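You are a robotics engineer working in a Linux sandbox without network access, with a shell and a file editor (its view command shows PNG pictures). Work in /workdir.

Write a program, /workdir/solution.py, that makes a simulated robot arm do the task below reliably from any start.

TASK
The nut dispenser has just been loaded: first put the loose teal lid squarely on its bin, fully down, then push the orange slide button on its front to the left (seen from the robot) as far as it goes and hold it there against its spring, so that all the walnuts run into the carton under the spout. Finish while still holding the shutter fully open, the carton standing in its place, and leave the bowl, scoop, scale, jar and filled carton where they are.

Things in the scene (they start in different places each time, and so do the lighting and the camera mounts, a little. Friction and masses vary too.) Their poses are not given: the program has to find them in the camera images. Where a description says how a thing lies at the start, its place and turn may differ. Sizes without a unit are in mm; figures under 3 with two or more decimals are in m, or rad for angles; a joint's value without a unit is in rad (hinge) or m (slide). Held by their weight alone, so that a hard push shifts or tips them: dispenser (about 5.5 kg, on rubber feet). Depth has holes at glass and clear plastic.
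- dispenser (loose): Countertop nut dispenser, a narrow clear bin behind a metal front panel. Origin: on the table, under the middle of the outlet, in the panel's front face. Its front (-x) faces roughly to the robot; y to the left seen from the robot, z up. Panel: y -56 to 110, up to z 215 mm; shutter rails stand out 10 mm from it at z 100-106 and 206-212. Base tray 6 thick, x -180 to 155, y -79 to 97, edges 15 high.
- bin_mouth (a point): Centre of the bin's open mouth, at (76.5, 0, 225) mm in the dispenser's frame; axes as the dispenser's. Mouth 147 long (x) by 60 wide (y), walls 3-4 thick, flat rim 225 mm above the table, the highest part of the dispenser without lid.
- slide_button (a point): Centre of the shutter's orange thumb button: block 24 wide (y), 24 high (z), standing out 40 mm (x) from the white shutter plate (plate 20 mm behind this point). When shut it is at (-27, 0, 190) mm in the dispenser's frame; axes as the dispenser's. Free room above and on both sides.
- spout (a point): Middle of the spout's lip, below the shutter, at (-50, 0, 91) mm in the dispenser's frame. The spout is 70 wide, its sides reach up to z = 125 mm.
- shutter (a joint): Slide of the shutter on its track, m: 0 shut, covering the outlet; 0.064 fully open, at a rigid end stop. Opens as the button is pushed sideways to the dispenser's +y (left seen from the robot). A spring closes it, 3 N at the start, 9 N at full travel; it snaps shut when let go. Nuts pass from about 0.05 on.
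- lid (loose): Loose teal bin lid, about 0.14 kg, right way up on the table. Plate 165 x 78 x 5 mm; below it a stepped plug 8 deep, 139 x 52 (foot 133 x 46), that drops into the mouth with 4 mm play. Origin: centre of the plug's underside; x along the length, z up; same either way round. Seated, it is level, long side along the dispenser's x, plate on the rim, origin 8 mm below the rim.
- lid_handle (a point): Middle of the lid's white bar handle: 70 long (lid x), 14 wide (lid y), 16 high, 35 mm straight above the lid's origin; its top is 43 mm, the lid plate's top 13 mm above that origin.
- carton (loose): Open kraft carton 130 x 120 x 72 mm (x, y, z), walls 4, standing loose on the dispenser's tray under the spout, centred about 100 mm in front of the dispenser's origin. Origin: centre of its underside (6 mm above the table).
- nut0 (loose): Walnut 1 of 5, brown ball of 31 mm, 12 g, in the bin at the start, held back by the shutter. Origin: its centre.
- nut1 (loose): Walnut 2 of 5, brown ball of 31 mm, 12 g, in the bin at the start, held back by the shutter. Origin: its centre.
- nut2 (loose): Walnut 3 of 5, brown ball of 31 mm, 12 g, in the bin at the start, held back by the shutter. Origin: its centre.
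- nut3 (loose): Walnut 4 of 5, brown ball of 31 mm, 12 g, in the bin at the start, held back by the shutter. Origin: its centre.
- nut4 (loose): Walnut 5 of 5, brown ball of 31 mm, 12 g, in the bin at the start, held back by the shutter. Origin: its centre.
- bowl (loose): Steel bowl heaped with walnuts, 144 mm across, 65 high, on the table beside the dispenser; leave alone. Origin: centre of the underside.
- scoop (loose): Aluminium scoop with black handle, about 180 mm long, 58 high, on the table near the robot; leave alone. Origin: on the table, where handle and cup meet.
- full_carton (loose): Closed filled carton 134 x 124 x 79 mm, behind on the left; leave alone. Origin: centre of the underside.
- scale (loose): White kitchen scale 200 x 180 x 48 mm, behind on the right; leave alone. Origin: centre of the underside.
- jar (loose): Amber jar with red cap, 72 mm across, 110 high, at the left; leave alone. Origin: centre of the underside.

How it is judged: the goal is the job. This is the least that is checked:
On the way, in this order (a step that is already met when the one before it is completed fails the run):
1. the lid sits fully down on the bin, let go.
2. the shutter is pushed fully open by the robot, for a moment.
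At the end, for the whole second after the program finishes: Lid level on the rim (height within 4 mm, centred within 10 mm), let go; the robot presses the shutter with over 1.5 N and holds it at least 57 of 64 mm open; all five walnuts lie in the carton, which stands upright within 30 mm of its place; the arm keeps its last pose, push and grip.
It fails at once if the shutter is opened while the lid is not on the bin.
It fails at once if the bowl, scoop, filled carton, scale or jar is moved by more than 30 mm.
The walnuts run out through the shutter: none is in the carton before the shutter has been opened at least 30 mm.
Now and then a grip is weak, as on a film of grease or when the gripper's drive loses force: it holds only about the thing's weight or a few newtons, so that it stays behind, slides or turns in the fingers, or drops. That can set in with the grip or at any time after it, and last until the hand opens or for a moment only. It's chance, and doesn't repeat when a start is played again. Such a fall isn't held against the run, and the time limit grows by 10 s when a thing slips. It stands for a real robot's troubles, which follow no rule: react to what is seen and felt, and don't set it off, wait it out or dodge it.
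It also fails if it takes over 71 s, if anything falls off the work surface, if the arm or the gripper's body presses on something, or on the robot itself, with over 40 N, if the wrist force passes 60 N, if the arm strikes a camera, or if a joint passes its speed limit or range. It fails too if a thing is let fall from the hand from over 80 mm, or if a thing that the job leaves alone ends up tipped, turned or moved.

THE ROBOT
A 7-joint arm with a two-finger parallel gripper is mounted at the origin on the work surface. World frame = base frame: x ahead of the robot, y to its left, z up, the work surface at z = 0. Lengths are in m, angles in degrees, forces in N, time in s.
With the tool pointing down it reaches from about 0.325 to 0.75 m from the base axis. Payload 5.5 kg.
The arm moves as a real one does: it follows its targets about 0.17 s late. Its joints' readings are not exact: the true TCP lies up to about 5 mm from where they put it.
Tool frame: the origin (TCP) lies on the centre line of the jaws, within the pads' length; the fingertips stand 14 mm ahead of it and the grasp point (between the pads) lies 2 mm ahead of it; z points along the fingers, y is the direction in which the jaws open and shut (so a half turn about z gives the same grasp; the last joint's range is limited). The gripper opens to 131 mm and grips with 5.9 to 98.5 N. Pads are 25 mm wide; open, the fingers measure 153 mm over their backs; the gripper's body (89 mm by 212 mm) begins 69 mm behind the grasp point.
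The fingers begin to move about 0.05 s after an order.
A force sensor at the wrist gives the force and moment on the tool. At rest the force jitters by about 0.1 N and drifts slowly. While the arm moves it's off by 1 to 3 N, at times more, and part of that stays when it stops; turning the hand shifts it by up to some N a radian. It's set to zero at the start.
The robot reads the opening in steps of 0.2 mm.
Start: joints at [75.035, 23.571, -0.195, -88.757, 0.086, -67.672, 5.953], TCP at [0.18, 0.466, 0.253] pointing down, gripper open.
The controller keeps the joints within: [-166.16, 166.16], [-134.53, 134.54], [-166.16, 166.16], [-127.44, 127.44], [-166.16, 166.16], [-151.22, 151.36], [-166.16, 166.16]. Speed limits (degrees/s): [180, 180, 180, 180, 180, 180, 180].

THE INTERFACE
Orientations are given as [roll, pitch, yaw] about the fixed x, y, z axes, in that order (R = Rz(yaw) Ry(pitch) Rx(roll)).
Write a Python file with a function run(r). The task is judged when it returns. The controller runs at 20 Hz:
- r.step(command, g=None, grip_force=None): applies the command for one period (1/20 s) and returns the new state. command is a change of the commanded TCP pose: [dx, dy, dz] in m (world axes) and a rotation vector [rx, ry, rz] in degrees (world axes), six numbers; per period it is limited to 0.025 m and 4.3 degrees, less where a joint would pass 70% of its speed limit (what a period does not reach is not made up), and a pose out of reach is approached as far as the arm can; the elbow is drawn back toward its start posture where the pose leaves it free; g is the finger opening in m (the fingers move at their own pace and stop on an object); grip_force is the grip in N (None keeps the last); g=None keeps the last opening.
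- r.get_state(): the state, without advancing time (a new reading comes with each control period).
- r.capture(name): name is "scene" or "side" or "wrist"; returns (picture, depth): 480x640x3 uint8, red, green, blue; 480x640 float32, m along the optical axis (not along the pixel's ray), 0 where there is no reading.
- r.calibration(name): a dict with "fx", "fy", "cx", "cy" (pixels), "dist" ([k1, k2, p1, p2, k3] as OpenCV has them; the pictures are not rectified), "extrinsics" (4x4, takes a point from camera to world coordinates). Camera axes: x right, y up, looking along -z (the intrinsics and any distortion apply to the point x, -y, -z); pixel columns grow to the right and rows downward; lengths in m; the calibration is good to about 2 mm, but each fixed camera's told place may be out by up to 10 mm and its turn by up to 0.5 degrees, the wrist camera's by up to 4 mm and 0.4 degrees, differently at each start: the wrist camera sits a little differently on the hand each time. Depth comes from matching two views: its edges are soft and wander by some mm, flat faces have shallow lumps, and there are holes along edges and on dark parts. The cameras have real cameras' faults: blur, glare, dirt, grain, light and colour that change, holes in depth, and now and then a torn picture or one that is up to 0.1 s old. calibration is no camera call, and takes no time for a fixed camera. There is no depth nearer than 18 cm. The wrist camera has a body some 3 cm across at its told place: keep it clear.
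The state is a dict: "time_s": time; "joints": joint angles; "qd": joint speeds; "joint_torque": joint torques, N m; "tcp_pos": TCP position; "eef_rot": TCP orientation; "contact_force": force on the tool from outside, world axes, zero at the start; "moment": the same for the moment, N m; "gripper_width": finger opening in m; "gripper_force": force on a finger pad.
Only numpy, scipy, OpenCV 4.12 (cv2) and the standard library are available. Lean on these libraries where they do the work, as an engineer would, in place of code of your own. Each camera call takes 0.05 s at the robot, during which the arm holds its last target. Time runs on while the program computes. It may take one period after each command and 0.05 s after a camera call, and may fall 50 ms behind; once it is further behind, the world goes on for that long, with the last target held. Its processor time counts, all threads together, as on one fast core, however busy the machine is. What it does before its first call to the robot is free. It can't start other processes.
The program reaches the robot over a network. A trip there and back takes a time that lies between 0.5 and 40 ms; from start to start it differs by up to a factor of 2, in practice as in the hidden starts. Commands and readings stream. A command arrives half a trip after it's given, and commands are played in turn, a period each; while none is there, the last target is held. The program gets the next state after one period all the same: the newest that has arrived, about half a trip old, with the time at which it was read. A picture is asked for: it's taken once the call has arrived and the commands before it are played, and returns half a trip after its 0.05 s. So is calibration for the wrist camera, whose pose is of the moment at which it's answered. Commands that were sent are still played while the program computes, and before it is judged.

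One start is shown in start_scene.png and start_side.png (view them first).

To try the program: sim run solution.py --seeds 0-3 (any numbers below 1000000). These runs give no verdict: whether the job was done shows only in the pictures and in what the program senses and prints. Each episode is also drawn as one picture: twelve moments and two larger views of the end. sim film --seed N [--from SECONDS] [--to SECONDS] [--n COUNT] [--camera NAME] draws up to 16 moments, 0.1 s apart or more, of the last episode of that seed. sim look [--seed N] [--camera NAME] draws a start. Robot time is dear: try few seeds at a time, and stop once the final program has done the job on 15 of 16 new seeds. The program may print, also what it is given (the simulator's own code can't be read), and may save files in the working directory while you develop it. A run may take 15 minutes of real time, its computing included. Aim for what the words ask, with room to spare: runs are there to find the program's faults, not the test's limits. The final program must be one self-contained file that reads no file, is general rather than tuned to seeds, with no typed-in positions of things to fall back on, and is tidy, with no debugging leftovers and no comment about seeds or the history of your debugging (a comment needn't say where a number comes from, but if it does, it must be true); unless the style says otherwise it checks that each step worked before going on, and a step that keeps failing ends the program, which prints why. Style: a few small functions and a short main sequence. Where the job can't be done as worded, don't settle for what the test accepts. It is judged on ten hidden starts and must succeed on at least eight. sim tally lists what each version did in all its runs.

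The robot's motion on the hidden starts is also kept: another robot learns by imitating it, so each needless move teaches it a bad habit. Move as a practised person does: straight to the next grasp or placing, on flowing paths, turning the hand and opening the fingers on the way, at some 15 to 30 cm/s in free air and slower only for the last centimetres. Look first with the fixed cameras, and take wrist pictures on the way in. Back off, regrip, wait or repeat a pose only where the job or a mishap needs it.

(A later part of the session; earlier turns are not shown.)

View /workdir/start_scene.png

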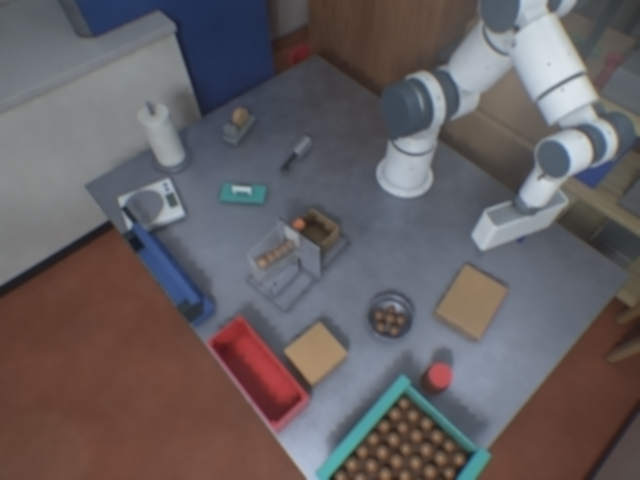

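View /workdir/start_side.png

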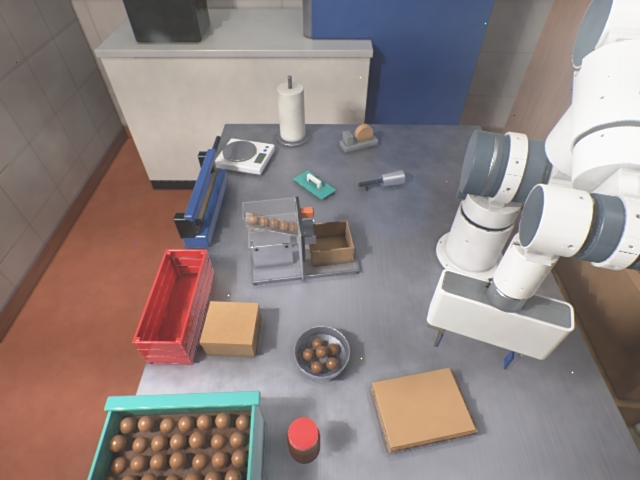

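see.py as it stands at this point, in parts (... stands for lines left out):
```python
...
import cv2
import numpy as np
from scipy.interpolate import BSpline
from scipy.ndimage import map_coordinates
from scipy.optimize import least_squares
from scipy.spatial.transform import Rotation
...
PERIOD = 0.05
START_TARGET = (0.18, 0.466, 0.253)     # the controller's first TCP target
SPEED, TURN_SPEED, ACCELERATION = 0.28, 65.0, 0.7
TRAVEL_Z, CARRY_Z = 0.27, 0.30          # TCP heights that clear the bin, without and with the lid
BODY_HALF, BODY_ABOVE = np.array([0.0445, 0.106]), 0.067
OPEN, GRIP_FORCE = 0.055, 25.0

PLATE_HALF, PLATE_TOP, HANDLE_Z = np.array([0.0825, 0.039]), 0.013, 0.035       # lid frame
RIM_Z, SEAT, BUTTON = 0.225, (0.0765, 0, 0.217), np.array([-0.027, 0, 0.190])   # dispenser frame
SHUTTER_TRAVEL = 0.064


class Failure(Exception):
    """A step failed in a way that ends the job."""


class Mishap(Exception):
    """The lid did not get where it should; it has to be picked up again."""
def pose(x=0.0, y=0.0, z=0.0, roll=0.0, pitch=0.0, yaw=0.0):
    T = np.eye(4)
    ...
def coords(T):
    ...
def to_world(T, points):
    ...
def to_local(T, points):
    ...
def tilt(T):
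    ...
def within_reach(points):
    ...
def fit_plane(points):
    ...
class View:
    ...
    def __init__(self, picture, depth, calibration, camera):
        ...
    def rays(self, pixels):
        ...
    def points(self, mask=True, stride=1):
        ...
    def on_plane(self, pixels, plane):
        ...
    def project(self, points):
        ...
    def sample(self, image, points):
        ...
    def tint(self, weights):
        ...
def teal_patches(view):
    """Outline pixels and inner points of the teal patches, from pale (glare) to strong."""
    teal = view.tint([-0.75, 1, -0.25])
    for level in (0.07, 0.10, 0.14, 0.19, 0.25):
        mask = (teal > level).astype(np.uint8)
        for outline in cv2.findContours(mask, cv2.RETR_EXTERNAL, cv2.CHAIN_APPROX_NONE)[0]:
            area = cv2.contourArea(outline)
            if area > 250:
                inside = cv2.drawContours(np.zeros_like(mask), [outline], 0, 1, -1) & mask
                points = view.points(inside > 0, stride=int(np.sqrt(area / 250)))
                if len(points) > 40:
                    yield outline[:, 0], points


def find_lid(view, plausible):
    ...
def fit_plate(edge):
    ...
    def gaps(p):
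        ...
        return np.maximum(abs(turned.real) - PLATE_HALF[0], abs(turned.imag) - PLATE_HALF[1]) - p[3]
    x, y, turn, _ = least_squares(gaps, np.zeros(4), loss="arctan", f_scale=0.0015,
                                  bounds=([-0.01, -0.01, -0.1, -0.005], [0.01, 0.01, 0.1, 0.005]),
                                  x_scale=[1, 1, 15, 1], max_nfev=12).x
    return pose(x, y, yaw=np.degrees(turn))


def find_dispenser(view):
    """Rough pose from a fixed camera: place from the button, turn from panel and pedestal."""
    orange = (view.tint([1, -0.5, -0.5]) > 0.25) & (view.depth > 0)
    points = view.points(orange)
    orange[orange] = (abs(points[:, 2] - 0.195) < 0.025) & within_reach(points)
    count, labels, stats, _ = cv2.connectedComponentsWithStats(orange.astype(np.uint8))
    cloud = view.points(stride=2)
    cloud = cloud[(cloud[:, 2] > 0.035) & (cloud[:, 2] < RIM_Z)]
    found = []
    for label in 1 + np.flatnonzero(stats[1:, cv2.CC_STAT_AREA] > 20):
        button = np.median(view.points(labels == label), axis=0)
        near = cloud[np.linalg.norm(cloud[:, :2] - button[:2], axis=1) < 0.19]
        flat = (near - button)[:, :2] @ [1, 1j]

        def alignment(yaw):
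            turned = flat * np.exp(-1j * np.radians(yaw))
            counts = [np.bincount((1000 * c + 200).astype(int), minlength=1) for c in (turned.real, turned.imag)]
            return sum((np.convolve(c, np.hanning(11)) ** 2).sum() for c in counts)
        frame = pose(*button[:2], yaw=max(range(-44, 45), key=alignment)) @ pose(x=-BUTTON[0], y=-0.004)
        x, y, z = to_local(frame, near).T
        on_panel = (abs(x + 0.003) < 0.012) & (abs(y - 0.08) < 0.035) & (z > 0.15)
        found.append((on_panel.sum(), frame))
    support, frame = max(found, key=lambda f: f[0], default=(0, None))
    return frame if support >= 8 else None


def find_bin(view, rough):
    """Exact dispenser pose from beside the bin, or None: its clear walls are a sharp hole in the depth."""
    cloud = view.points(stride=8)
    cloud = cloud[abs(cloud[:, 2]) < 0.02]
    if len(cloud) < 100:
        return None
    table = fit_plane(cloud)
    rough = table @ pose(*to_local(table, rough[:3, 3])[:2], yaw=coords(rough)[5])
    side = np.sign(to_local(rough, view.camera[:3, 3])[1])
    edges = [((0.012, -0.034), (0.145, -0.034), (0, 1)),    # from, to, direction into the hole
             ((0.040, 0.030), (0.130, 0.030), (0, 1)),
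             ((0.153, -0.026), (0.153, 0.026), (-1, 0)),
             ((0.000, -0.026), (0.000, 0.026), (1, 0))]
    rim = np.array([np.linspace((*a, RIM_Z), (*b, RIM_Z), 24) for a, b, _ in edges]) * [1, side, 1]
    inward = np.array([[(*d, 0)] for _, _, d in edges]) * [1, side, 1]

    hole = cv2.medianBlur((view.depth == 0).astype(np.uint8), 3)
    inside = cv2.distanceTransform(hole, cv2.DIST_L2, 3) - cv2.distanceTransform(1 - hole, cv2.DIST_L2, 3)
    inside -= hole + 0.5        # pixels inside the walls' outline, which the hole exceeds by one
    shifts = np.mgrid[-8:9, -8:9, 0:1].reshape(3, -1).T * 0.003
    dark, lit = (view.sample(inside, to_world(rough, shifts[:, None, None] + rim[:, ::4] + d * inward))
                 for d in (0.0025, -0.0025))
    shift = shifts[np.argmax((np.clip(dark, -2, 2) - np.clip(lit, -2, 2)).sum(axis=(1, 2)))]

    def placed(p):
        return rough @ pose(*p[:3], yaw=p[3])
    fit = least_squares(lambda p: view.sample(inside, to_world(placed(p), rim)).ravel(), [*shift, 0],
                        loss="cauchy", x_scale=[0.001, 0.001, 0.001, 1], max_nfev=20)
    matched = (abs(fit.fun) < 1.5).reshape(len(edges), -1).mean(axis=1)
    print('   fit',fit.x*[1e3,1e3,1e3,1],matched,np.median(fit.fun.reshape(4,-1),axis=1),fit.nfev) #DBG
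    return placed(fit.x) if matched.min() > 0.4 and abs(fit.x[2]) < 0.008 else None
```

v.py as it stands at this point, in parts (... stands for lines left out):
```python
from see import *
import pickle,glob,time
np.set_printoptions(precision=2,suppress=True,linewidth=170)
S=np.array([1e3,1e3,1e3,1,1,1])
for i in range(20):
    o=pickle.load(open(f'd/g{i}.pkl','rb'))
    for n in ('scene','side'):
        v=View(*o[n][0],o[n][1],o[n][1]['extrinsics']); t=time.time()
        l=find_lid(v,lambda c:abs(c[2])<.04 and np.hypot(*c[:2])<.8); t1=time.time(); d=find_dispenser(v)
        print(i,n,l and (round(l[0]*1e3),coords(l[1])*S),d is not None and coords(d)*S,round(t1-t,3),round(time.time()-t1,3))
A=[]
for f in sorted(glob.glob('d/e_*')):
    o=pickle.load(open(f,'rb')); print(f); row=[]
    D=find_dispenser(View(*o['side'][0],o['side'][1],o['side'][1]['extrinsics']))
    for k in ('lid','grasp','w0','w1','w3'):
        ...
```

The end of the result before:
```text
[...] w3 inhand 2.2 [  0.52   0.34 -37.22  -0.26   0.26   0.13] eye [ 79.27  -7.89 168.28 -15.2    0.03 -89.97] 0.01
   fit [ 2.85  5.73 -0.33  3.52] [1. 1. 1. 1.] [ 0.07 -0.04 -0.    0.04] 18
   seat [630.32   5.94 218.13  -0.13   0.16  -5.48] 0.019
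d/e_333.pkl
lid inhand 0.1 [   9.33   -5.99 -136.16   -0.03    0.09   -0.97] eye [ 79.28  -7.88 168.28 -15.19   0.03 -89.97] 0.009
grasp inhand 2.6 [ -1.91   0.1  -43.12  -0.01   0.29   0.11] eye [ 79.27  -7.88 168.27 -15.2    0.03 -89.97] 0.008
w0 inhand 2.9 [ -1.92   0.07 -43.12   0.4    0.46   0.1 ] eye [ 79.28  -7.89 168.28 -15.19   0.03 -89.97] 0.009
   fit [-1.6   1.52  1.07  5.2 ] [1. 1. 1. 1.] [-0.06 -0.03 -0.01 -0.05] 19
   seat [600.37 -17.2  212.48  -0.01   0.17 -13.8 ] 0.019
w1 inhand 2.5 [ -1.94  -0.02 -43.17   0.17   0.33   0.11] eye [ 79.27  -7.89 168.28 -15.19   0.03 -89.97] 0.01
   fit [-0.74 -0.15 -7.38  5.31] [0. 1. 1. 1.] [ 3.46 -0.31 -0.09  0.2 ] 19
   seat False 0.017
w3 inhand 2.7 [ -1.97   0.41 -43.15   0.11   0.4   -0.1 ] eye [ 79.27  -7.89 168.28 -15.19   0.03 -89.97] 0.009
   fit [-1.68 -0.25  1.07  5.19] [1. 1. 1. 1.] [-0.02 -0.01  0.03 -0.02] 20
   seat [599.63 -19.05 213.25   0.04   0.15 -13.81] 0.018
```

```bash
cd /workdir; python3 - <<'E'
s=open('see.py').read()
a=s.index("def find_dispenser"); b=s.index("def find_bin")
s=s[:a]+'''def frame_at_button(button, cloud):
    """(support, pose) of a dispenser that has its button here; its walls give the turn."""
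    near = cloud[np.linalg.norm(cloud[:, :2] - button[:2], axis=1) < 0.19]

    def frame(yaw):
        return pose(*button[:2], yaw=yaw) @ pose(*-BUTTON[:2])

    def squareness(yaw):
        turned = (near - button)[:, :2] @ [1, 1j] * np.exp(-1j * np.radians(yaw))
        counts = [np.bincount((1000 * c + 200).astype(int), minlength=1) for c in (turned.real, turned.imag)]
        return sum((np.convolve(c, np.hanning(11)) ** 2).sum() for c in counts)
    yaw = max(range(-44, 45, 2), key=squareness)
    x, y, z = to_local(frame(yaw), near).T
    panel = (abs(x) < 0.02) & (abs(y - 0.08) < 0.035) & (z > 0.15)
    pedestal = (abs(x - 0.09) < 0.05) & (abs(y - 0.04) < 0.03) & (z < 0.10)
    support = min(panel.sum(), pedestal.sum())
    if support >= 8:
        yaw += np.degrees(np.arctan(np.polyfit(x[pedestal], y[pedestal], 1)[0]))
    return support, frame(yaw)


def find_dispenser(view, cloud):
    """Rough dispenser pose from a fixed camera, or None."""
    orange = (view.tint(ORANGE) > 0.25) & (view.depth > 0)
    points = view.points(orange)
    orange[orange] = (abs(points[:, 2] - 0.195) < 0.025) & within_reach(points)
    _, labels, stats, _ = cv2.connectedComponentsWithStats(orange.astype(np.uint8))
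    found = [frame_at_button(np.median(view.points(labels == label), axis=0), cloud)
             for label in 1 + np.flatnonzero(stats[1:, cv2.CC_STAT_AREA] > 20)]
    support, frame = max(found, key=lambda f: f[0], default=(0, None))
    return frame if support >= 8 else None


def standing_points(view):
    """Points of what stands on the table, with heights counted from the table as seen."""
    cloud = view.points(stride=2)
    cloud = cloud[within_reach(cloud)]
    cloud[:, 2] -= np.median(cloud[abs(cloud[:, 2]) < 0.03, 2])
    return cloud[(cloud[:, 2] > 0.035) & (cloud[:, 2] < RIM_Z)]


'''+s[b:]
s=s.replace("view.tint([-0.75, 1, -0.25])","view.tint(TEAL)").replace("SHUTTER_TRAVEL = 0.064\n","SHUTTER_TRAVEL = 0.064\nTEAL, ORANGE = (-0.75, 1, -0.25), (1, -0.5, -0.5)       # weights of red, green and blue\n")
open('see.py','w').write(s)
E
sed -i 's/find_dispenser(v)/find_dispenser(v,standing_points(v))/; s/D=find_dispenser(\(View.*\))$/v=\1; D=find_dispenser(v,standing_points(v))/' v.py
python3 v.py | sed 's/(.*\]))//' | head -40
cat > act.py <<'E'


def nut_share(view, dispenser):
    """The share of the bin's chute that looks brown."""
    x, z = np.mgrid[0.04:0.145:0.003, 0.15:0.21:0.003]
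    chute = to_world(dispenser, np.stack([x, 0 * x, z], axis=-1))
    return np.mean(view.sample(view.tint(ORANGE), chute) > 0.15)


# ---------------------------------------------------------------- moving

def timed_path(controls, slow, start_speed, end_speed):
    """One pose per period along the spline of the controls; slow = (last distance, its speed)."""
    controls = np.array([coords(T) for T in controls])
    order = min(2, len(controls) - 1)
    knots = np.r_[[0] * order, np.linspace(0, 1, len(controls) - order + 1), [1] * order]
    path = BSpline(knots, controls, order)(np.linspace(0, 1, 200))
    steps = np.diff(path, axis=0)
    ds = np.maximum(np.linalg.norm(steps[:, :3], axis=1),
                    np.linalg.norm(steps[:, 3:], axis=1) * SPEED / TURN_SPEED) + 1e-9
    s = np.r_[0, np.cumsum(ds)]
    bend = np.linalg.norm(np.diff(steps[:, :3] / ds[:, None], axis=0), axis=1) / ds[1:]
    square = np.r_[start_speed ** 2, ACCELERATION / (bend + 1e-9), end_speed ** 2]
    square = np.minimum(square, np.where(s[-1] - s < slow[0], slow[1], SPEED) ** 2)
    speed = np.sqrt((square + 2 * ACCELERATION * abs(s - s[:, None])).min(axis=1))
    t = np.r_[0, np.cumsum(2 * ds / (speed[1:] + speed[:-1]))]
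    ticks = np.linspace(0, t[-1], int(np.ceil(t[-1] / PERIOD)) + 1)[1:]
    return np.transpose([np.interp(ticks, t, column) for column in path.T])


class Arm:
    """The robot, with its commanded pose and its cameras."""

    def __init__(self, r):
        self.r, self.state = r, r.get_state()
        self.target = pose(*START_TARGET, yaw=self.state["eef_rot"][2])
        self.speed = 0.0
        self.calibration = {name: r.calibration(name) for name in ("scene", "side", "wrist")}
        self.eye = np.linalg.inv(self.hand) @ self.calibration["wrist"]["extrinsics"]

    @property
    def hand(self):
        return pose(*self.state["tcp_pos"], *self.state["eef_rot"]) @ pose(roll=180)

    @property
    def force(self):
        return np.array(self.state["contact_force"])

    def step(self, target, opening=None):
        turn = Rotation.from_matrix(target[:3, :3] @ self.target[:3, :3].T).as_rotvec(degrees=True)
        self.state = self.r.step(np.r_[target[:3, 3] - self.target[:3, 3], turn], opening, GRIP_FORCE)
        self.target, self.speed = target, 0.0

    def nudge(self, shift):
        self.step(pose(*shift) @ self.target)

    def wait(self, periods, opening=None):
        for _ in range(periods):
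            self.step(self.target, opening)

    def glide(self, controls, slow=(0, SPEED), end_speed=0.0, opening=None, watch=None, max_jolt=15.0):
        """Move to the last control pose, rounding off the others. False if stopped by a collision."""
        forces = [self.force]
        for point in timed_path([self.target, *controls], slow, self.speed, end_speed):
            self.step(pose(*point), opening)
            if watch:
                watch(self)
            forces = forces[-10:] + [self.force]
            lead = self.target[:3, 3] - self.hand[:3, 3]
            if (forces[0] - forces[-1]) @ lead > max_jolt * np.linalg.norm(lead) > max_jolt * 0.003:
                self.step(self.hand)
                return False
        self.speed = end_speed
        return True

    def look(self, name):
        picture, depth = self.r.capture(name)
        self.state = self.r.get_state()
        calibration = self.calibration[name]
        camera = self.hand @ self.eye if name == "wrist" else np.array(calibration["extrinsics"])
        return View(picture, depth, calibration, camera)

    def look_for(self, find, name="wrist"):
        """What find() makes of a picture; a picture that shows nothing is taken again."""
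        for _ in range(3):
            found = find(self.look(name))
            if found is not None:
                return found
        return None


def at_height(T, z):
    return pose(z=z - T[2, 3]) @ T


def level(T):
    x, y, z, _, _, yaw = coords(T)
    return pose(x, y, z, yaw=yaw)


def near(T, radius):
    return lambda point: np.linalg.norm(point - T[:3, 3]) < radius


def require(condition, reason):
    if not condition:
        raise Failure(reason)


# ---------------------------------------------------------------- the job

def survey(arm):
    """Lid, dispenser and obstacles, as the fixed cameras show them."""
    for _ in range(3):
        views = [arm.look("side"), arm.look("scene")]
        clouds = [standing_points(view) for view in views]
        lids = [find_lid(view, lambda p: within_reach(p) and abs(p[2]) < 0.04) for view in views]
        lids = sorted(filter(None, lids), key=lambda f: f[0])
        frames = [coords(T) for T in map(find_dispenser, views, clouds) if T is not None]
        if lids and frames:
            agreeing = [f for f in frames if np.linalg.norm(f[:2] - frames[0][:2]) < 0.04]
            return at_height(lids[0][1], 0), pose(*np.mean(agreeing, axis=0)), np.vstack(clouds)
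    raise Failure("the fixed cameras do not show the " + ("dispenser" if lids else "lid"))


def plan_grasp(lid, obstacles):
    """Hand pose on the handle: upright, or leaning away from a tall neighbour."""
    if abs(lid[2, 3]) < 0.012 and tilt(lid) < 3:
        lid = at_height(level(lid), 0)
    choices = [pose(z=HANDLE_Z + 0.002)] + [pose(z=HANDLE_Z + 0.009, roll=lean) for lean in (7, -7, 12, -12)]
    for margin in (0.008, 0.0):
        for choice in choices:
            local = to_local(lid @ choice, obstacles)
            under = (abs(local[:, :2]) < BODY_HALF + 2 * margin).all(axis=1)
            if np.sum(under & (local[:, 2] > BODY_ABOVE - margin)) < 5:
                return lid @ choice
    raise Failure("there is no room for the hand at the lid's handle")


def lid_with_handle(view, expected):
    """Pose of the lid near the expected one, if its handle is on top."""
    found = find_lid(view, near(expected, 0.07))
    if found:
        local = to_local(found[1], view.points(stride=4)) - [0, 0, HANDLE_Z + 0.008]
        if (abs(local) < [0.035, 0.01, 0.008]).all(axis=1).sum() > 15:
            return found[1]
    return None


def pick_lid(arm, lid, obstacles):
    grasp = plan_grasp(lid, obstacles)
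    route = [grasp @ pose(z=0.09)]
    if np.linalg.norm((grasp - arm.target)[:2, 3]) > 0.06:
        above = at_height(grasp, max(TRAVEL_Z, grasp[2, 3] + 0.09))
        halfway = (coords(arm.target) + coords(above)) / 2
        halfway[:2] *= max(1, 0.43 / np.hypot(*halfway[:2]))    # swing round the robot's base
        route = [at_height(pose(*halfway), above[2, 3]), above] + route
    require(arm.glide(route, slow=(0.012, 0.06), end_speed=0.06 * (len(route) > 1), opening=OPEN),
            "the hand met something on its way to the lid")
    lid = arm.look_for(lambda view: lid_with_handle(view, lid))
    require(lid is not None, "the wrist camera does not show the lid with its handle up")
    if not arm.glide([plan_grasp(lid, obstacles) @ pose(z=z) for z in (0.04, 0)], slow=(0.02, 0.08)):
        raise Mishap("the fingers were stopped above the handle")
    for _ in range(20):
        arm.wait(1, opening=0.0)
        if arm.state["gripper_force"] > GRIP_FORCE / 2 or arm.state["gripper_width"] < 0.0145:
            break
    if arm.state["gripper_width"] > 0.022:
        arm.wait(4, OPEN)
        raise Mishap("the fingers did not close on the handle")


def check_grip(arm):
    if arm.state["gripper_width"] < 0.009:
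        raise Mishap("the lid slipped out of the fingers")


def carry_to_bin(arm, dispenser):
    """Bring the lid up beside the bin. One picture there gives the bin and the lid in the hand."""
    side = 1 if to_local(dispenser, arm.target[:3, 3])[1] > 0 else -1
    beside = at_height(level(dispenser @ pose(0.04, 0.10 * side)), CARRY_Z)
    top = pose(*arm.target[:2, 3], CARRY_Z, yaw=(coords(arm.target)[5] + coords(beside)[5]) / 2)
    clear = at_height(level(arm.target), (arm.target[2, 3] + CARRY_Z) / 2)
    require(arm.glide([clear, top, beside], watch=check_grip, max_jolt=30), "the lid caught on something")
    arm.wait(3)

    def measure(view):
        lid, exact = find_lid(view, near(arm.hand, 0.08)), find_bin(view, dispenser)
        return (exact, np.linalg.inv(arm.hand) @ lid[1]) if lid and exact is not None else None
    measured = arm.look_for(measure)
    check_grip(arm)
    require(measured, "the wrist camera does not show the bin's rim and the held lid")
    return measured


def is_seated(arm, seat):
    def seated(view):
        found = find_lid(view, near(seat, 0.08))
        if found:
            off = np.linalg.inv(seat) @ found[1]
            print('   seated?', coords(off) * [1e3, 1e3, 1e3, 1, 1, 1]) #DBG
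            if (abs(off[:3, 3]) < [0.007, 0.007, 0.003]).all() and tilt(off) < 2:
                return True
        return None
    return bool(arm.look_for(seated))


def lower_lid(arm, seat, in_hand):
    """Lower the lid into the mouth until it is felt to rest. True if it is fully down."""
    goal = seat @ np.linalg.inv(in_hand)
    route = [at_height(goal, max(CARRY_Z, goal[2, 3] + 0.03)), pose(z=0.025) @ goal, pose(z=0.009) @ goal]
    if arm.glide(route, slow=(0.012, 0.04), end_speed=0.03, watch=check_grip, max_jolt=8):
        free = arm.force[2]
        for _ in range(60):
            height = arm.hand[2, 3] - goal[2, 3]
            if arm.force[2] - free > 4 or height < -0.004:
                break
            arm.nudge([0, 0, -np.clip(height / 0.6, 0.005, 0.03) * PERIOD])
            check_grip(arm)
        arm.step(at_height(arm.target, arm.hand[2, 3]))
        if abs(height) < 0.002:
            return True
    return is_seated(arm, seat)


def find_lost_lid(arm):
    """Where the lid has come to rest."""
    arm.glide([pose(z=0.04) @ level(arm.target)], opening=OPEN)
    arm.wait(4)

    def plausible(point):
        return within_reach(point) and np.linalg.norm(point[:2] - arm.hand[:2, 3]) < 0.35
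    for name in ("wrist", "side", "scene") * 2:
        found = find_lid(arm.look(name), plausible)
        if found and found[0] < 0.02:
            return found[1]
    raise Failure("the lid is nowhere to be seen")


def seat_lid(arm, dispenser):
    """Carry the held lid to the bin and let go of it there. Returns the dispenser's exact pose."""
    for _ in range(3):
        dispenser[:], in_hand = carry_to_bin(arm, dispenser)
        if lower_lid(arm, dispenser @ pose(*SEAT), in_hand):
            arm.wait(3, opening=0.04)
            if not is_seated(arm, dispenser @ pose(*SEAT)):
                raise Mishap("the lid does not lie flat on the rim")
            return
        print("The lid did not go fully down; lifting it again.")
    raise Failure("the lid does not go into the bin's mouth")


def put_lid_on(arm, lid, dispenser, obstacles):
    for _ in range(4):
        try:
            pick_lid(arm, lid, obstacles)
            return seat_lid(arm, dispenser)
        except Mishap as mishap:
            print(f"At {arm.state['time_s']:.1f} s {mishap}.")
            lid, seat = find_lost_lid(arm), dispenser @ pose(*SEAT)
            if near(seat, 0.02)(lid[:3, 3]) and is_seated(arm, seat):
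                return None
    raise Failure("the lid could not be put on in four tries")


def open_shutter(arm, dispenser):
    """Push the button with the closed fingers until its end stop is felt. Returns the force to hold."""
    def finger_at(y, z=BUTTON[2] + 0.003):
        return at_height(level(dispenser @ pose(BUTTON[0] - 0.007, y, z)), z)

    def close_when_clear(arm):
        if to_local(dispenser, arm.hand[:3, 3])[0] < 0.02:
            arm.opening = 0.0
    left, touch = dispenser[:3, 1], -0.021
    route = [at_height(level(arm.target), CARRY_Z), finger_at(touch - 0.018, CARRY_Z), finger_at(touch - 0.018),
             finger_at(touch - 0.008)]
    require(arm.glide(route, slow=(0.025, 0.08), end_speed=0.05, watch=close_when_clear),
            "the fingers met something on their way to the button")
    free = arm.force @ left
    arm.glide([finger_at(touch + SHUTTER_TRAVEL - 0.007)], slow=(1, 0.07), end_speed=0.01)
    pushes = []
    for _ in range(60):
        arm.nudge(left * 0.007 * PERIOD)
        pushes.append(free - arm.force @ left)
        travel = to_local(dispenser, arm.hand[:3, 3])[1] - touch
        if len(pushes) > 5 and pushes[-1] > np.median(pushes[-14:-3]) + 4 or pushes[-1] > 20:
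            require(travel > SHUTTER_TRAVEL - 0.007, "the shutter is stuck before its end stop")
            return free - pushes[-1] + 1.5
    raise Failure("the shutter's end stop was not felt")


def hold_shutter(arm, dispenser, force):
    """Lean lightly on the end stop until the bin is empty."""
    left = dispenser[:3, 1]
    for _ in range(5):
        for _ in range(40):
            arm.nudge(left * np.clip(arm.force @ left - force, -6, 3) * 1.5e-5)
        share = nut_share(arm.look("side"), dispenser)
        print('   share', share) #DBG
        if share < 0.03:
            return
    raise Failure("walnuts stay in the bin although the shutter is open")


def run(r):
    arm = Arm(r)
    try:
        lid, dispenser, obstacles = survey(arm)
        put_lid_on(arm, lid, dispenser, obstacles)
        force = open_shutter(arm, dispenser)
        hold_shutter(arm, dispenser, force)
        print("Done: the lid is on, the shutter is held open and the bin is empty.")
    except Failure as failure:
        print(f"Stopped: {failure}.")
E
python3 - <<'E'
s=open('/workdir/act.py').read()
s=s.replace("self.speed = 0.0\n","self.speed, self.opening = 0.0, None\n")
s=s.replace("def step(self, target, opening=None)","def step(self, target)").replace("turn], opening, GRIP","turn], self.opening, GRIP")
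s=s.replace("def wait(self, periods, opening=None)","def wait(self, periods)").replace("self.step(self.target, opening)","self.step(self.target)")
s=s.replace("opening=None, watch","watch").replace("self.step(pose(*point), opening)","self.step(pose(*point))")
s=s.replace("    require(arm.glide(route, slow=(0.012, 0.06), end_speed=0.06 * (len(route) > 1), opening=OPEN)","    arm.opening = OPEN\n    require(arm.glide(route, slow=(0.012, 0.06), end_speed=0.06 * (len(route) > 1))")
s=s.replace("    for _ in range(20):\n        arm.wait(1, opening=0.0)","    arm.opening = 0.0\n    for _ in range(20):\n        arm.wait(1)")
s=s.replace("        arm.wait(4, OPEN)\n","")
s=s.replace("    arm.glide([pose(z=0.04) @ level(arm.target)], opening=OPEN)","    arm.opening = OPEN\n    arm.glide([pose(z=0.04) @ level(arm.target)])")
s=s.replace("            arm.wait(3, opening=0.04)","            arm.opening = 0.04\n            arm.wait(3)")
open('/workdir/act.py','w').write(s)
E
cat see.py act.py > work.py
cat > tail.py <<'E'

import pickle, time
np.set_printoptions(precision=2,suppress=True,linewidth=170)
_run,_step,_look=run,Arm.step,Arm.look
LOG={'log':[],'pics':[],'marks':[]}
def step(s,t):
    _step(s,t); LOG['log'].append((coords(t),s.state))
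def look(s,n):
    v=_look(s,n); LOG['pics'].append((n,s.state,v.rgb,v.depth,s.calibration[n],v.camera)); LOG['arm']=s; return v
Arm.step,Arm.look=step,look
def wrap(n):
    f=globals()[n]
    def g(a,*k):
        t=a.state['time_s']; o=f(a,*k); LOG['marks'].append((n,t,a.state['time_s']))
        if n in('carry_to_bin',): LOG['disp']=o[0].copy(); print('   inhand',coords(o[1])*[1e3,1e3,1e3,1,1,1])
        F=np.array([s['contact_force'] for c,s in LOG['log'] if s['time_s']>=t-.06]); print(n,'%.1f-%.1f'%(t,a.state['time_s']),'dF %.1f'%np.linalg.norm(F-F[0],axis=1).max())
        return o
    globals()[n]=g
for n in('pick_lid','carry_to_bin','lower_lid','open_shutter','hold_shutter'): wrap(n)
def run(r):
    try:
        _run(r); a=LOG['arm']; a.wait(20)
        for n in('wrist','side','scene'): a.look(n)
    finally:
        LOG.pop('arm'); f='/workdir/d/t_%d.pkl'%(time.time()*1e6); pickle.dump(LOG,open(f,'wb')); print(f)
E
cat > go.sh <<'E'
cat work.py tail.py $2 > dev.py; sim run dev.py --seeds $1 > out.txt; grep -v pkl out.txt
awk '/^seed [0-9]+: /{s=$2; sub(":","",s)} /pkl/{print "mv",$1,"d/r" s ".pkl"}' out.txt | sh
E
sh go.sh 0,2
```

```text
0 scene  [564.22  -0.68   0.     0.     0.   -14.86] 0.024 0.033
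0 side  [573.41   4.27   0.     0.     0.   -15.11] 0.012 0.032
1 scene  [525.9   85.84   0.     0.     0.    13.95] 0.021 0.032
1 side  [519.04  89.42   0.     0.     0.    14.73] 0.013 0.032
2 scene  [569.84 -13.01   0.     0.     0.   -13.71] 0.027 0.027
2 side  [589.65 -20.12   0.     0.     0.   -13.56] 0.012 0.027
3 scene  [556.31  -2.51   0.     0.     0.     3.86] 0.011 0.029
3 side  [562.13   7.62   0.     0.     0.     1.21] 0.009 0.026
4 scene  [513.94   6.2    0.     0.     0.   -15.11] 0.014 0.026
4 side  [528.55   5.58   0.     0.     0.   -13.25] 0.01 0.027
5 scene  [553.92 101.14   0.     0.     0.    -5.18] 0.015 0.031
5 side  [560.28 109.73   0.     0.     0.    -8.14] 0.012 0.022
6 scene  [577.75  15.15   0.     0.     0.   -13.41] 0.015 0.029
6 side  [573.52  26.97   0.     0.     0.   -11.28] 0.011 0.024
7 scene  [510.26 164.42   0.     0.     0.    -7.69] 0.013 0.029
7 side  [522.85 165.6    0.     0.     0.    -8.38] 0.013 0.022
8 scene  False 0.014 0.027
8 side  [491.25 167.22   0.     0.     0.     8.34] 0.012 0.026
9 scene  [532.79  25.23   0.     0.     0.     7.37] 0.013 0.033
9 side  [541.91  38.06   0.     0.     0.    10.05] 0.01 0.027
10 scene  [569.65  48.51   0.     0.     0.    -8.64] 0.014 0.032
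10 side  [573.98  47.73   0.     0.     0.   -12.99] 0.011 0.028
11 scene  [529.42 -90.7    0.     0.     0.   -14.28] 0.016 0.033
11 side  [543.63 -76.44   0.     0.     0.   -18.28] 0.01 0.021
12 scene  [590.44  73.26   0.     0.     0.   -10.61] 0.015 0.03
12 side  [594.95  81.93   0.     0.     0.   -10.78] 0.016 0.025
13 scene  [528.39 -47.25   0.     0.     0.    -7.9 ] 0.017 0.031
13 side  [531.79 -45.04   0.     0.     0.    -8.35] 0.013 0.022
14 scene  [568.1    6.45   0.     0.     0.     9.33] 0.015 0.031
14 side  [576.38   1.31   0.     0.     0.    12.96] 0.012 0.024
15 scene  [553.67 176.84   0.     0.     0.   -17.72] 0.022 0.029
15 side  [562.12 177.09   0.     0.     0.   -15.75] 0.01 0.028
16 scene  False 0.013 0.024
16 side  [550.7   13.85   0.     0.     0.    -4.1 ] 0.013 0.03
17 scene  [557.91 -11.32   0.     0.     0.    -6.78] 0.014 0.028
17 side  [550.88 -13.08   0.     0.     0.    -4.56] 0.009 0.024
18 scene  [516.48 -68.99   0.     0.     0.   -14.89] 0.018 0.029
18 side  [515.89 -63.28   0.     0.     0.   -14.81] 0.011 0.025
19 scene  [550.57 -13.92   0.     0.     0.   -13.09] 0.013 0.028
19 side  [573.03 -15.62   0.     0.     0.   -14.79] 0.009 0.025
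seed 0: ran (17.54 s, 0.11 s of it while the program computed)
  peaks (forces smoothed over 0.04 s; joint_speed as a share of its limit): {'wrist_N': 19.53, 'joint_speed': 0.27}
  printed:
    pick_lid 0.1-3.8 dF 8.6
       fit [ 1.73 -7.2   0.53 -1.58] [1. 1. 1. 1.] [ 0.01 -0.08 -0.02  0.03] 18
       inhand [ -0.33  -1.11 -37.24   0.29   0.22   0.43]
    carry_to_bin 3.8-6.0 dF 21.0
    lower_lid 6.0-8.1 dF 13.2
       seated? [-0.07  0.64  1.24 -0.14  0.03 -0.19]
    open_shutter 8.3-13.0 dF 14.4
       share 0.0
    hold_shutter 13.0-15.1 dF 2.8
    Done: the lid is on, the shutter is held open and the bin is empty.
seed 2: ran (19.8 s, 0.12 s of it while the program computed)
  peaks (forces smoothed over 0.04 s; joint_speed as a share of its limit): {'wrist_N': 23.61, 'joint_speed': 0.27}
  printed:
    pick_lid 0.1-5.5 dF 4.0
       fit [ -1.04 -18.22  -0.34   0.72] [1. 1. 1. 1.] [ 0.03 -0.02  0.01 -0.08] 18
       inhand [ -1.11  -0.35 -38.41   0.11   0.06  -0.23]
    carry_to_bin 5.5-8.3 dF 25.9
    lower_lid 8.3-10.3 dF 11.2
       seated? [0.01 0.19 1.53 0.27 0.08 0.14]
    open_shutter 10.6-15.2 dF 13.9
       share 0.0
    hold_shutter 15.2-17.3 dF 3.7
    Done: the lid is on, the shutter is held open and the bin is empty.
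seed 0 drawn, picture: /workdir/pics/film_28_0.png
seed 2 drawn, picture: /workdir/pics/film_28_2.png
2 run
```

View /workdir/pics/film_28_2.png

```bash
cd /workdir; cat > tr.py <<'E'
from work import *
import pickle,sys
np.set_printoptions(precision=1,suppress=True,linewidth=170)
o=pickle.load(open(f'd/r{sys.argv[1]}.pkl','rb')); D=o.get('disp',np.eye(4))
for w in sys.argv[2:]:
    a,b,k=map(float,w.split(':')); print()
    for c,s in [x for x in o['log'] if a<=x[1]['time_s']<=b][::int(k)]:
        print('%.2f'%s['time_s'],to_local(D,c[:3])*1e3,to_local(D,s['tcp_pos'])*1e3,s['contact_force']@D[:3,:3],round(s['gripper_width']*1e3,1),round(s['gripper_force'],1))
E
python3 tr.py 2 5.1:6:1 9.4:11.3:1 11.4:18.4:2
cat > end.py <<'E'
from work import *
import pickle,sys
R=[]
for i in sys.argv[1:]:
    o=pickle.load(open(f'd/r{i}.pkl','rb')); D=o['disp']; row=[]
    for n,s,im,d,c,T in o['pics'][-3:]:
        v=View(im,d,c,T)
        if n=='wrist': a=cv2.resize(im[60:380,160:560],(375,300))
        else:
            u,w=v.project(to_world(D,np.array([[0,0,.12]])))[0].astype(int); a=cv2.resize(im[w-60:w+60,u-70:u+70],(350,300),interpolation=cv2.INTER_CUBIC)
        row.append(cv2.convertScaleAbs(a[...,::-1],alpha=115/a.mean()))
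    print(i,[(p[0],round(nut_share(View(*p[2:]),D),3)) for p in o['pics'] if p[0]!='wrist'])
    R.append(cv2.putText(np.hstack(row[:2]),i,(5,25),0,1,(0,255,255),2))
while len(R)%2: R.append(R[0]*0)
cv2.imwrite('a.png',np.vstack([np.hstack(R[i:i+2]) for i in range(0,len(R),2)]))
E
python3 end.py 0 2
```

View /workdir/a.png

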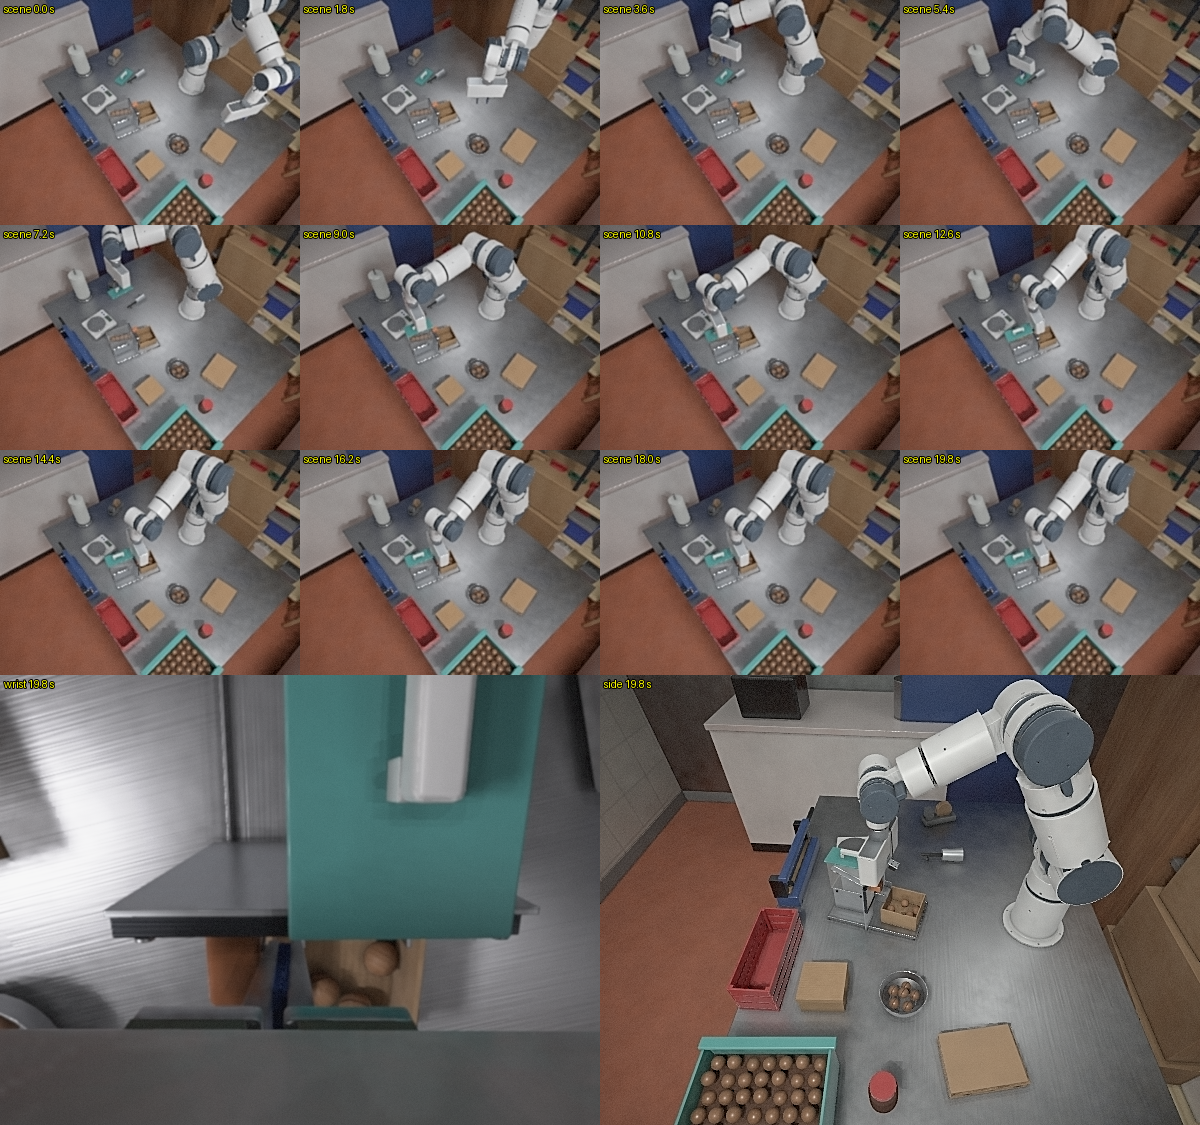

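```text

5.13 [ -89.8 -407.5   38.7] [ -89.3 -407.1   50.6] [-1.  -1.9 -0.2] 55.0 0.0
5.18 [ -89.8 -407.5   37.9] [ -89.2 -407.2   46.8] [-0.8 -1.8 -0.5] 55.0 0.0
5.23 [ -89.8 -407.5   37.9] [ -89.4 -407.1   43.2] [-0.8 -1.3 -0.6] 55.0 0.0
5.28 [ -89.8 -407.5   37.9] [ -89.8 -406.9   40.4] [-1.  -1.4 -0.4] 52.3 0.0
5.33 [ -89.8 -407.5   37.9] [ -89.9 -406.8   38.7] [-1.1 -1.3 -0.8] 44.0 0.0
5.38 [ -89.8 -407.5   37.9] [ -89.8 -406.9   38.1] [-1.1 -1.3 -0.4] 33.3 0.0
5.43 [ -89.8 -407.5   37.9] [ -89.6 -407.2   37.9] [-1.  -1.3  0.4] 22.0 0.0
5.48 [ -89.8 -407.5   37.9] [ -89.7 -407.2   37.5] [-2.9  0.6  2.4] 13.9 25.0
5.53 [ -89.8 -407.5   39.4] [ -89.6 -407.2   37.5] [-2.   1.2 13.4] 13.9 25.0
5.58 [ -89.8 -407.5   41.4] [ -89.6 -407.2   37.5] [-2.6  2.8 20.4] 13.9 25.0
5.63 [ -89.9 -407.6   45.7] [ -89.6 -407.2   37.5] [-3.3  4.2 25.7] 13.9 25.0
5.68 [ -89.9 -407.6   51.7] [ -89.6 -407.2   37.5] [-2.6  1.8 14.7] 13.9 25.0
5.73 [ -89.9 -407.6   59.5] [ -90.  -407.    37.7] [-0.1 -2.  -2.6] 13.9 25.0
5.78 [ -89.9 -407.6   69. ] [ -91.5 -406.    40. ] [-1.9 -0.9 -3.3] 13.9 25.0
5.83 [ -89.9 -407.7   80.3] [ -92.2 -405.6   45.3] [-0.2 -1.2 -2.8] 13.9 25.0
5.88 [ -89.9 -407.7   93.2] [ -93.5 -405.2   52.6] [-0.3 -2.3 -2.9] 13.9 25.0
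5.93 [ -89.9 -407.7  107.1] [ -94.3 -405.    61.9] [-1.9 -2.3 -3.6] 13.9 25.0
5.98 [ -90.  -407.8  121. ] [ -93.8 -405.4   72.9] [-0.8 -1.3 -2.5] 13.9 25.0

9.40 [ 77.5   0.4 268.3] [ 77.6   1.3 275.8] [-2.3 -1.2 -1.8] 13.9 25.0
9.45 [ 77.6   0.4 266.3] [ 77.8   1.2 273.5] [-1.9 -1.8 -1.8] 13.9 25.0
9.50 [ 77.6   0.4 264.4] [ 77.8   1.5 271.3] [-1.8 -2.  -1.9] 13.9 25.0
9.55 [ 77.6   0.4 263.1] [ 77.8   2.1 269.2] [-1.9 -1.2 -1.9] 13.9 25.0
9.60 [ 77.6   0.4 261.9] [ 77.7   2.2 267.2] [-1.7 -2.  -2. ] 13.9 25.0
9.65 [ 77.6   0.4 261. ] [ 77.6   2.  265.2] [-1.6 -2.1 -1.7] 13.9 25.0
9.70 [ 77.6   0.4 260.1] [ 77.5   2.  263.7] [-1.6 -1.9 -1.8] 13.9 25.0
9.75 [ 77.6   0.4 259.4] [ 77.5   2.2 262.3] [-1.8 -1.6 -1.8] 13.9 25.0
9.80 [ 77.6   0.4 258.9] [ 77.4   2.1 261.3] [-1.8 -1.7 -1.8] 13.9 25.0
9.85 [ 77.6   0.4 258.4] [ 77.4   1.9 260.4] [-2.  -1.6 -1.7] 13.9 25.0
9.90 [ 77.6   0.4 258. ] [ 77.5   1.6 259.7] [-2.1 -1.4 -1.7] 13.9 25.0
9.95 [ 77.6   0.4 257.6] [ 77.5   1.  259.1] [-2.1 -1.5 -1.9] 13.9 25.0
10.00 [ 77.6   0.4 257.3] [ 77.6   0.3 258.6] [-2.2 -1.9 -1.5] 13.9 25.0
10.05 [ 77.6   0.4 257. ] [ 77.7   0.2 258. ] [-1.9 -1.9 -1.3] 13.9 25.0
10.10 [ 77.6   0.4 256.8] [ 77.6   0.5 257.5] [-2.  -1.6 -2. ] 13.9 25.0
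10.15 [ 77.6   0.4 256.5] [ 77.6   0.7 257. ] [-2.  -1.5 -1.9] 13.9 25.0
10.20 [ 77.6   0.4 256.3] [ 77.6   0.7 256.6] [-2.  -1.8 -0.5] 13.9 25.0
10.25 [ 77.6   0.4 256. ] [ 77.6   0.7 256.5] [-2.9 -1.4  1.3] 13.9 25.0
10.30 [ 77.6   0.4 255.8] [ 77.7   0.7 256.5] [-4.1 -1.5  5.8] 13.9 25.0
10.35 [ 77.6   0.4 256.5] [ 77.7   0.7 256.5] [-5.3 -1.   9. ] 13.9 25.0
10.40 [ 77.6   0.4 256.5] [ 77.7   0.7 256.4] [-5.8 -0.9 11.5] 13.9 25.0
10.45 [ 77.6   0.4 256.5] [ 78.1   0.7 256. ] [-1.5 -1.7  0.7] 16.6 0.0
10.50 [ 77.6   0.4 256.5] [ 77.7   0.6 254.6] [-2.5 -1.7 -0.8] 24.9 0.0
10.62 [ 77.6   0.4 257.5] [ 77.9   0.7 255. ] [-1.8 -1.6  0.5] 38.6 0.0
10.67 [ 77.5   0.4 259.8] [ 77.7   0.7 254.5] [-2.  -1.5 -0.6] 39.6 0.0
10.72 [ 77.2   0.3 263.9] [ 77.8   0.8 254.5] [-2.  -1.3 -0.3] 39.8 0.0
10.77 [ 76.2  -0.1 269.6] [ 77.8   0.9 254.9] [-1.  -1.5  0.4] 40.0 0.0
10.82 [ 74.   -0.9 276.6] [ 75.8   0.6 254.9] [-2.2 -2.  -1. ] 40.0 0.0
10.87 [ 70.4  -2.2 283.4] [ 74.3   0.5 257.1] [-2.2 -1.7 -1.9] 40.0 0.0
10.92 [ 65.6  -3.9 289.1] [ 73.8   0.1 262.8] [-1.8 -1.4 -0.3] 40.0 0.0
10.97 [ 59.4  -6.1 293.8] [ 73.   -0.9 270.3] [-1.6 -0.7 -0.2] 40.0 0.0
11.02 [ 51.6  -8.8 297.6] [ 71.2  -2.7 278.2] [-3.1 -2.  -0.4] 40.0 0.0
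11.07 [ 41.9 -12.2 300.4] [ 69.2  -3.3 286.2] [-0.9 -2.4  2. ] 40.0 0.0
11.12 [ 30.4 -16.3 301.9] [ 63.7  -3.1 292.2] [-1.3 -0.6  1.5] 40.0 0.0
11.17 [ 17.7 -20.8 302.1] [ 54.8  -4.8 296. ] [-2.7  0.1  0.4] 40.0 0.0
11.22 [  6.1 -24.9 300.9] [ 46.   -9.2 299. ] [-1.2 -0.4  1.1] 40.0 0.0
11.27 [ -3.8 -28.4 298.4] [ 36.1 -15.  301.3] [-1.5 -2.   0.2] 40.0 0.0

11.42 [-24.  -35.5 284.4] [  4.7 -26.9 302.1] [-2.1 -1.5  1.2] 40.0 0.0
11.52 [-31.4 -38.1 269.2] [-11.1 -32.4 295.5] [-2.4 -1.8  0.2] 28.9 0.0
11.62 [-34. -39. 248.] [-21.9 -36.  283.8] [-2.4 -1.4  0.2] 7.5 0.0
11.72 [-34.  -38.6 229.5] [-27.9 -38.  267.3] [-2.2 -0.9 -0.3] 1.0 0.0
11.82 [-34.  -37.8 217.6] [-29.4 -38.4 251.3] [-1.6 -2.   1.3] 0.4 0.0
11.92 [-34.  -36.7 209.8] [-30.7 -38.1 234.7] [-2.3 -1.4 -0.4] 0.4 0.0
12.02 [-34.  -35.  202.3] [-30.7 -37.1 223.2] [-2.1 -1.7 -0.1] 0.4 0.0
12.12 [-34.  -31.3 195.9] [-31.5 -36.  212.4] [-1.8 -1.7 -0.7] 0.4 0.0
12.22 [-34.  -25.9 195.1] [-32.7 -33.6 202.8] [-1.3 -2.  -0.3] 0.4 0.0
12.32 [-34.  -19.1 195.1] [-33.6 -29.2 197.2] [-2.1 -1.9 -0.4] 0.4 0.0
12.42 [-34.  -12.3 195.2] [-33.8 -23.2 195.7] [-2.  -1.4  0.2] 0.4 0.0
12.52 [-34.   -5.5 195.2] [-34.3 -18.5 195.3] [ 1.  -7.2  4.5] 0.4 2.2
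12.62 [-34.    1.2 195.2] [-34.9 -12.2 194.6] [-0.2 -6.4  5.5] 0.4 2.5
12.72 [-34.    8.  195.2] [-34.8  -6.2 194.6] [-3.2 -7.   6.6] 0.4 2.8
12.82 [-34.   14.8 195.2] [-34.9   0.3 194.6] [-3.6 -7.2  6.9] 0.4 3.1
12.92 [-34.   21.6 195.3] [-34.9   6.9 194.6] [-4.2 -8.   6.8] 0.4 3.4
13.02 [-34.   28.4 195.3] [-35.   13.3 194.6] [-3.8 -8.7  7.1] 0.4 3.8
13.12 [-34.   34.7 195.3] [-35.1  19.8 194.7] [-3.8 -9.2  7.3] 0.4 4.1
13.22 [-34.   36.3 195.3] [-35.1  26.3 194.7] [-4.2 -9.8  7.5] 0.4 4.3
13.32 [-34.   37.  195.3] [-35.1  30.9 194.7] [-4.1 -9.3  8.2] 0.4 4.5
13.42 [-34.   37.7 195.3] [-35.1  32.4 194.7] [ -4.4 -10.4   8. ] 0.4 4.6
13.52 [-34.   38.4 195.3] [-35.2  33.2 194.7] [ -4.3 -10.4   8. ] 0.4 4.6
13.62 [-34.   39.1 195.3] [-35.1  33.9 194.5] [ -3.6 -10.6   7.4] 0.4 4.6
13.72 [-34.   39.8 195.3] [-35.1  34.6 194.3] [ -2.4 -10.7   4.7] 0.4 4.5
13.82 [-34.   40.5 195.3] [-35.   35.3 194.1] [ -2.2 -10.6   3. ] 0.4 4.5
13.92 [-34.   41.2 195.3] [-35.   36.  194.1] [ -1.9 -10.4   2.1] 0.4 4.5
14.02 [-34.   41.9 195.3] [-35.   36.7 194.1] [ -2.1 -10.9   2.1] 0.4 4.5
14.12 [-34.   42.6 195.3] [-35.1  37.4 194.1] [ -2.  -10.6   2.1] 0.4 4.6
14.22 [-34.   43.3 195.3] [-35.1  38.1 194.1] [ -2.2 -10.7   2.2] 0.4 4.6
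14.32 [-34.   44.  195.3] [-35.1  38.7 194.1] [ -2.1 -10.5   2.5] 0.4 4.6
14.42 [-34.   44.7 195.3] [-35.1  39.4 194.1] [ -1.9 -10.7   2.3] 0.4 4.7
14.52 [-34.   45.4 195.3] [-35.1  40.1 194.1] [ -2.2 -10.9   2.2] 0.4 4.7
14.62 [-34.   46.1 195.3] [-35.1  40.8 194.1] [ -2.3 -10.8   2.7] 0.4 4.7
14.72 [-34.   46.8 195.3] [-35.1  41.4 194.1] [ -1.9 -10.9   2.5] 0.4 4.8
14.82 [-34.   47.5 195.3] [-35.1  42.1 194.1] [ -2.3 -11.1   2.5] 0.4 4.8
14.92 [-34.   48.2 195.3] [-35.1  42.7 194.1] [ -2.4 -11.2   2.4] 0.4 4.8
15.02 [-34.   48.9 195.3] [-35.1  43.  194.1] [ -2.5 -12.    2.3] 0.4 5.2
15.12 [-34.   49.6 195.3] [-35.1  43.1 194.1] [ -2.3 -13.7   2.5] 0.4 6.1
15.22 [-34.   50.3 195.3] [-35.1  43.1 194.1] [ -2.  -15.4   2.5] 0.4 6.9
15.32 [-34.   50.3 195.3] [-35.1  43.2 194.1] [ -2.  -16.9   2.6] 0.4 7.7
15.42 [-34.   50.2 195.3] [-35.1  43.2 194.1] [ -1.9 -17.7   2.6] 0.4 8.1
15.52 [-34.   50.1 195.3] [-35.1  43.2 194.1] [ -1.9 -18.    2.9] 0.4 8.2
15.62 [-34.   50.  195.3] [-35.1  43.2 194.1] [ -2.  -17.7   2.9] 0.4 8.2
15.72 [-34.   49.9 195.3] [-35.1  43.2 194.1] [ -1.8 -18.    2.9] 0.4 8.2
15.82 [-34.   49.7 195.3] [-35.1  43.2 194.1] [ -1.9 -17.7   2.9] 0.4 8.2
15.92 [-34.   49.6 195.3] [-35.1  43.2 194.1] [ -2.2 -17.8   2.9] 0.4 8.2
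16.02 [-34.   49.5 195.3] [-35.1  43.2 194.1] [ -1.8 -18.    3. ] 0.4 8.2
16.12 [-34.   49.4 195.3] [-35.1  43.2 194.1] [ -1.9 -17.9   3. ] 0.4 8.2
16.22 [-34.   49.3 195.3] [-35.1  43.2 194.1] [ -2.  -17.9   2.9] 0.4 8.2
16.32 [-34.   49.1 195.3] [-35.1  43.2 194.1] [ -2.  -17.8   2.8] 0.4 8.2
16.42 [-34.   49.  195.3] [-35.1  43.2 194.1] [ -2.  -17.8   3.1] 0.4 8.2
16.52 [-34.   48.9 195.3] [-35.1  43.2 194.1] [ -1.9 -17.8   2.9] 0.4 8.2
16.62 [-34.   48.8 195.3] [-35.1  43.2 194.1] [ -2.2 -17.8   2.7] 0.4 8.2
16.72 [-34.   48.7 195.3] [-35.1  43.2 194.1] [ -1.8 -17.7   2.8] 0.4 8.2
16.82 [-34.   48.6 195.3] [-35.1  43.2 194.1] [ -1.9 -17.9   2.8] 0.4 8.2
16.92 [-34.   48.4 195.3] [-35.1  43.2 194.1] [ -1.8 -17.8   2.7] 0.4 8.2
17.02 [-34.   48.3 195.3] [-35.1  43.2 194.1] [ -1.8 -17.8   2.9] 0.4 8.2
17.12 [-34.   48.2 195.3] [-35.1  43.2 194.1] [ -1.8 -17.7   2.8] 0.4 8.2
17.22 [-34.   48.1 195.3] [-35.1  43.2 194.1] [ -1.9 -17.8   2.9] 0.4 8.2
17.39 [-34.   48.1 195.3] [-35.1  43.2 194.1] [ -1.9 -17.8   2.8] 0.4 8.2
17.49 [-34.   48.1 195.3] [-35.1  43.2 194.1] [ -1.8 -17.8   2.7] 0.4 8.2
17.59 [-34.   48.1 195.3] [-35.1  43.2 194.1] [ -1.7 -17.8   2.7] 0.4 8.2
17.69 [-34.   48.1 195.3] [-35.1  43.2 194.1] [ -1.9 -17.9   2.8] 0.4 8.2
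17.79 [-34.   48.1 195.3] [-35.1  43.2 194.1] [ -1.8 -17.9   2.8] 0.4 8.2
17.89 [-34.   48.1 195.3] [-35.1  43.2 194.1] [ -1.9 -17.6   2.6] 0.4 8.2
17.99 [-34.   48.1 195.3] [-35.1  43.2 194.1] [ -2.  -17.8   2.8] 0.4 8.2
18.09 [-34.   48.1 195.3] [-35.1  43.2 194.1] [ -1.7 -17.8   2.6] 0.4 8.2
18.19 [-34.   48.1 195.3] [-35.1  43.2 194.1] [ -1.6 -17.9   2.7] 0.4 8.2
18.29 [-34.   48.1 195.3] [-35.1  43.2 194.1] [ -1.8 -17.9   2.7] 0.4 8.2
0 [('side', np.float64(0.366)), ('scene', np.float64(0.043)), ('side', np.float64(0.0)), ('side', np.float64(0.0)), ('scene', np.float64(0.0))]
2 [('side', np.float64(0.307)), ('scene', np.float64(0.06)), ('side', np.float64(0.0)), ('side', np.float64(0.0)), ('scene', np.float64(0.0))]
```

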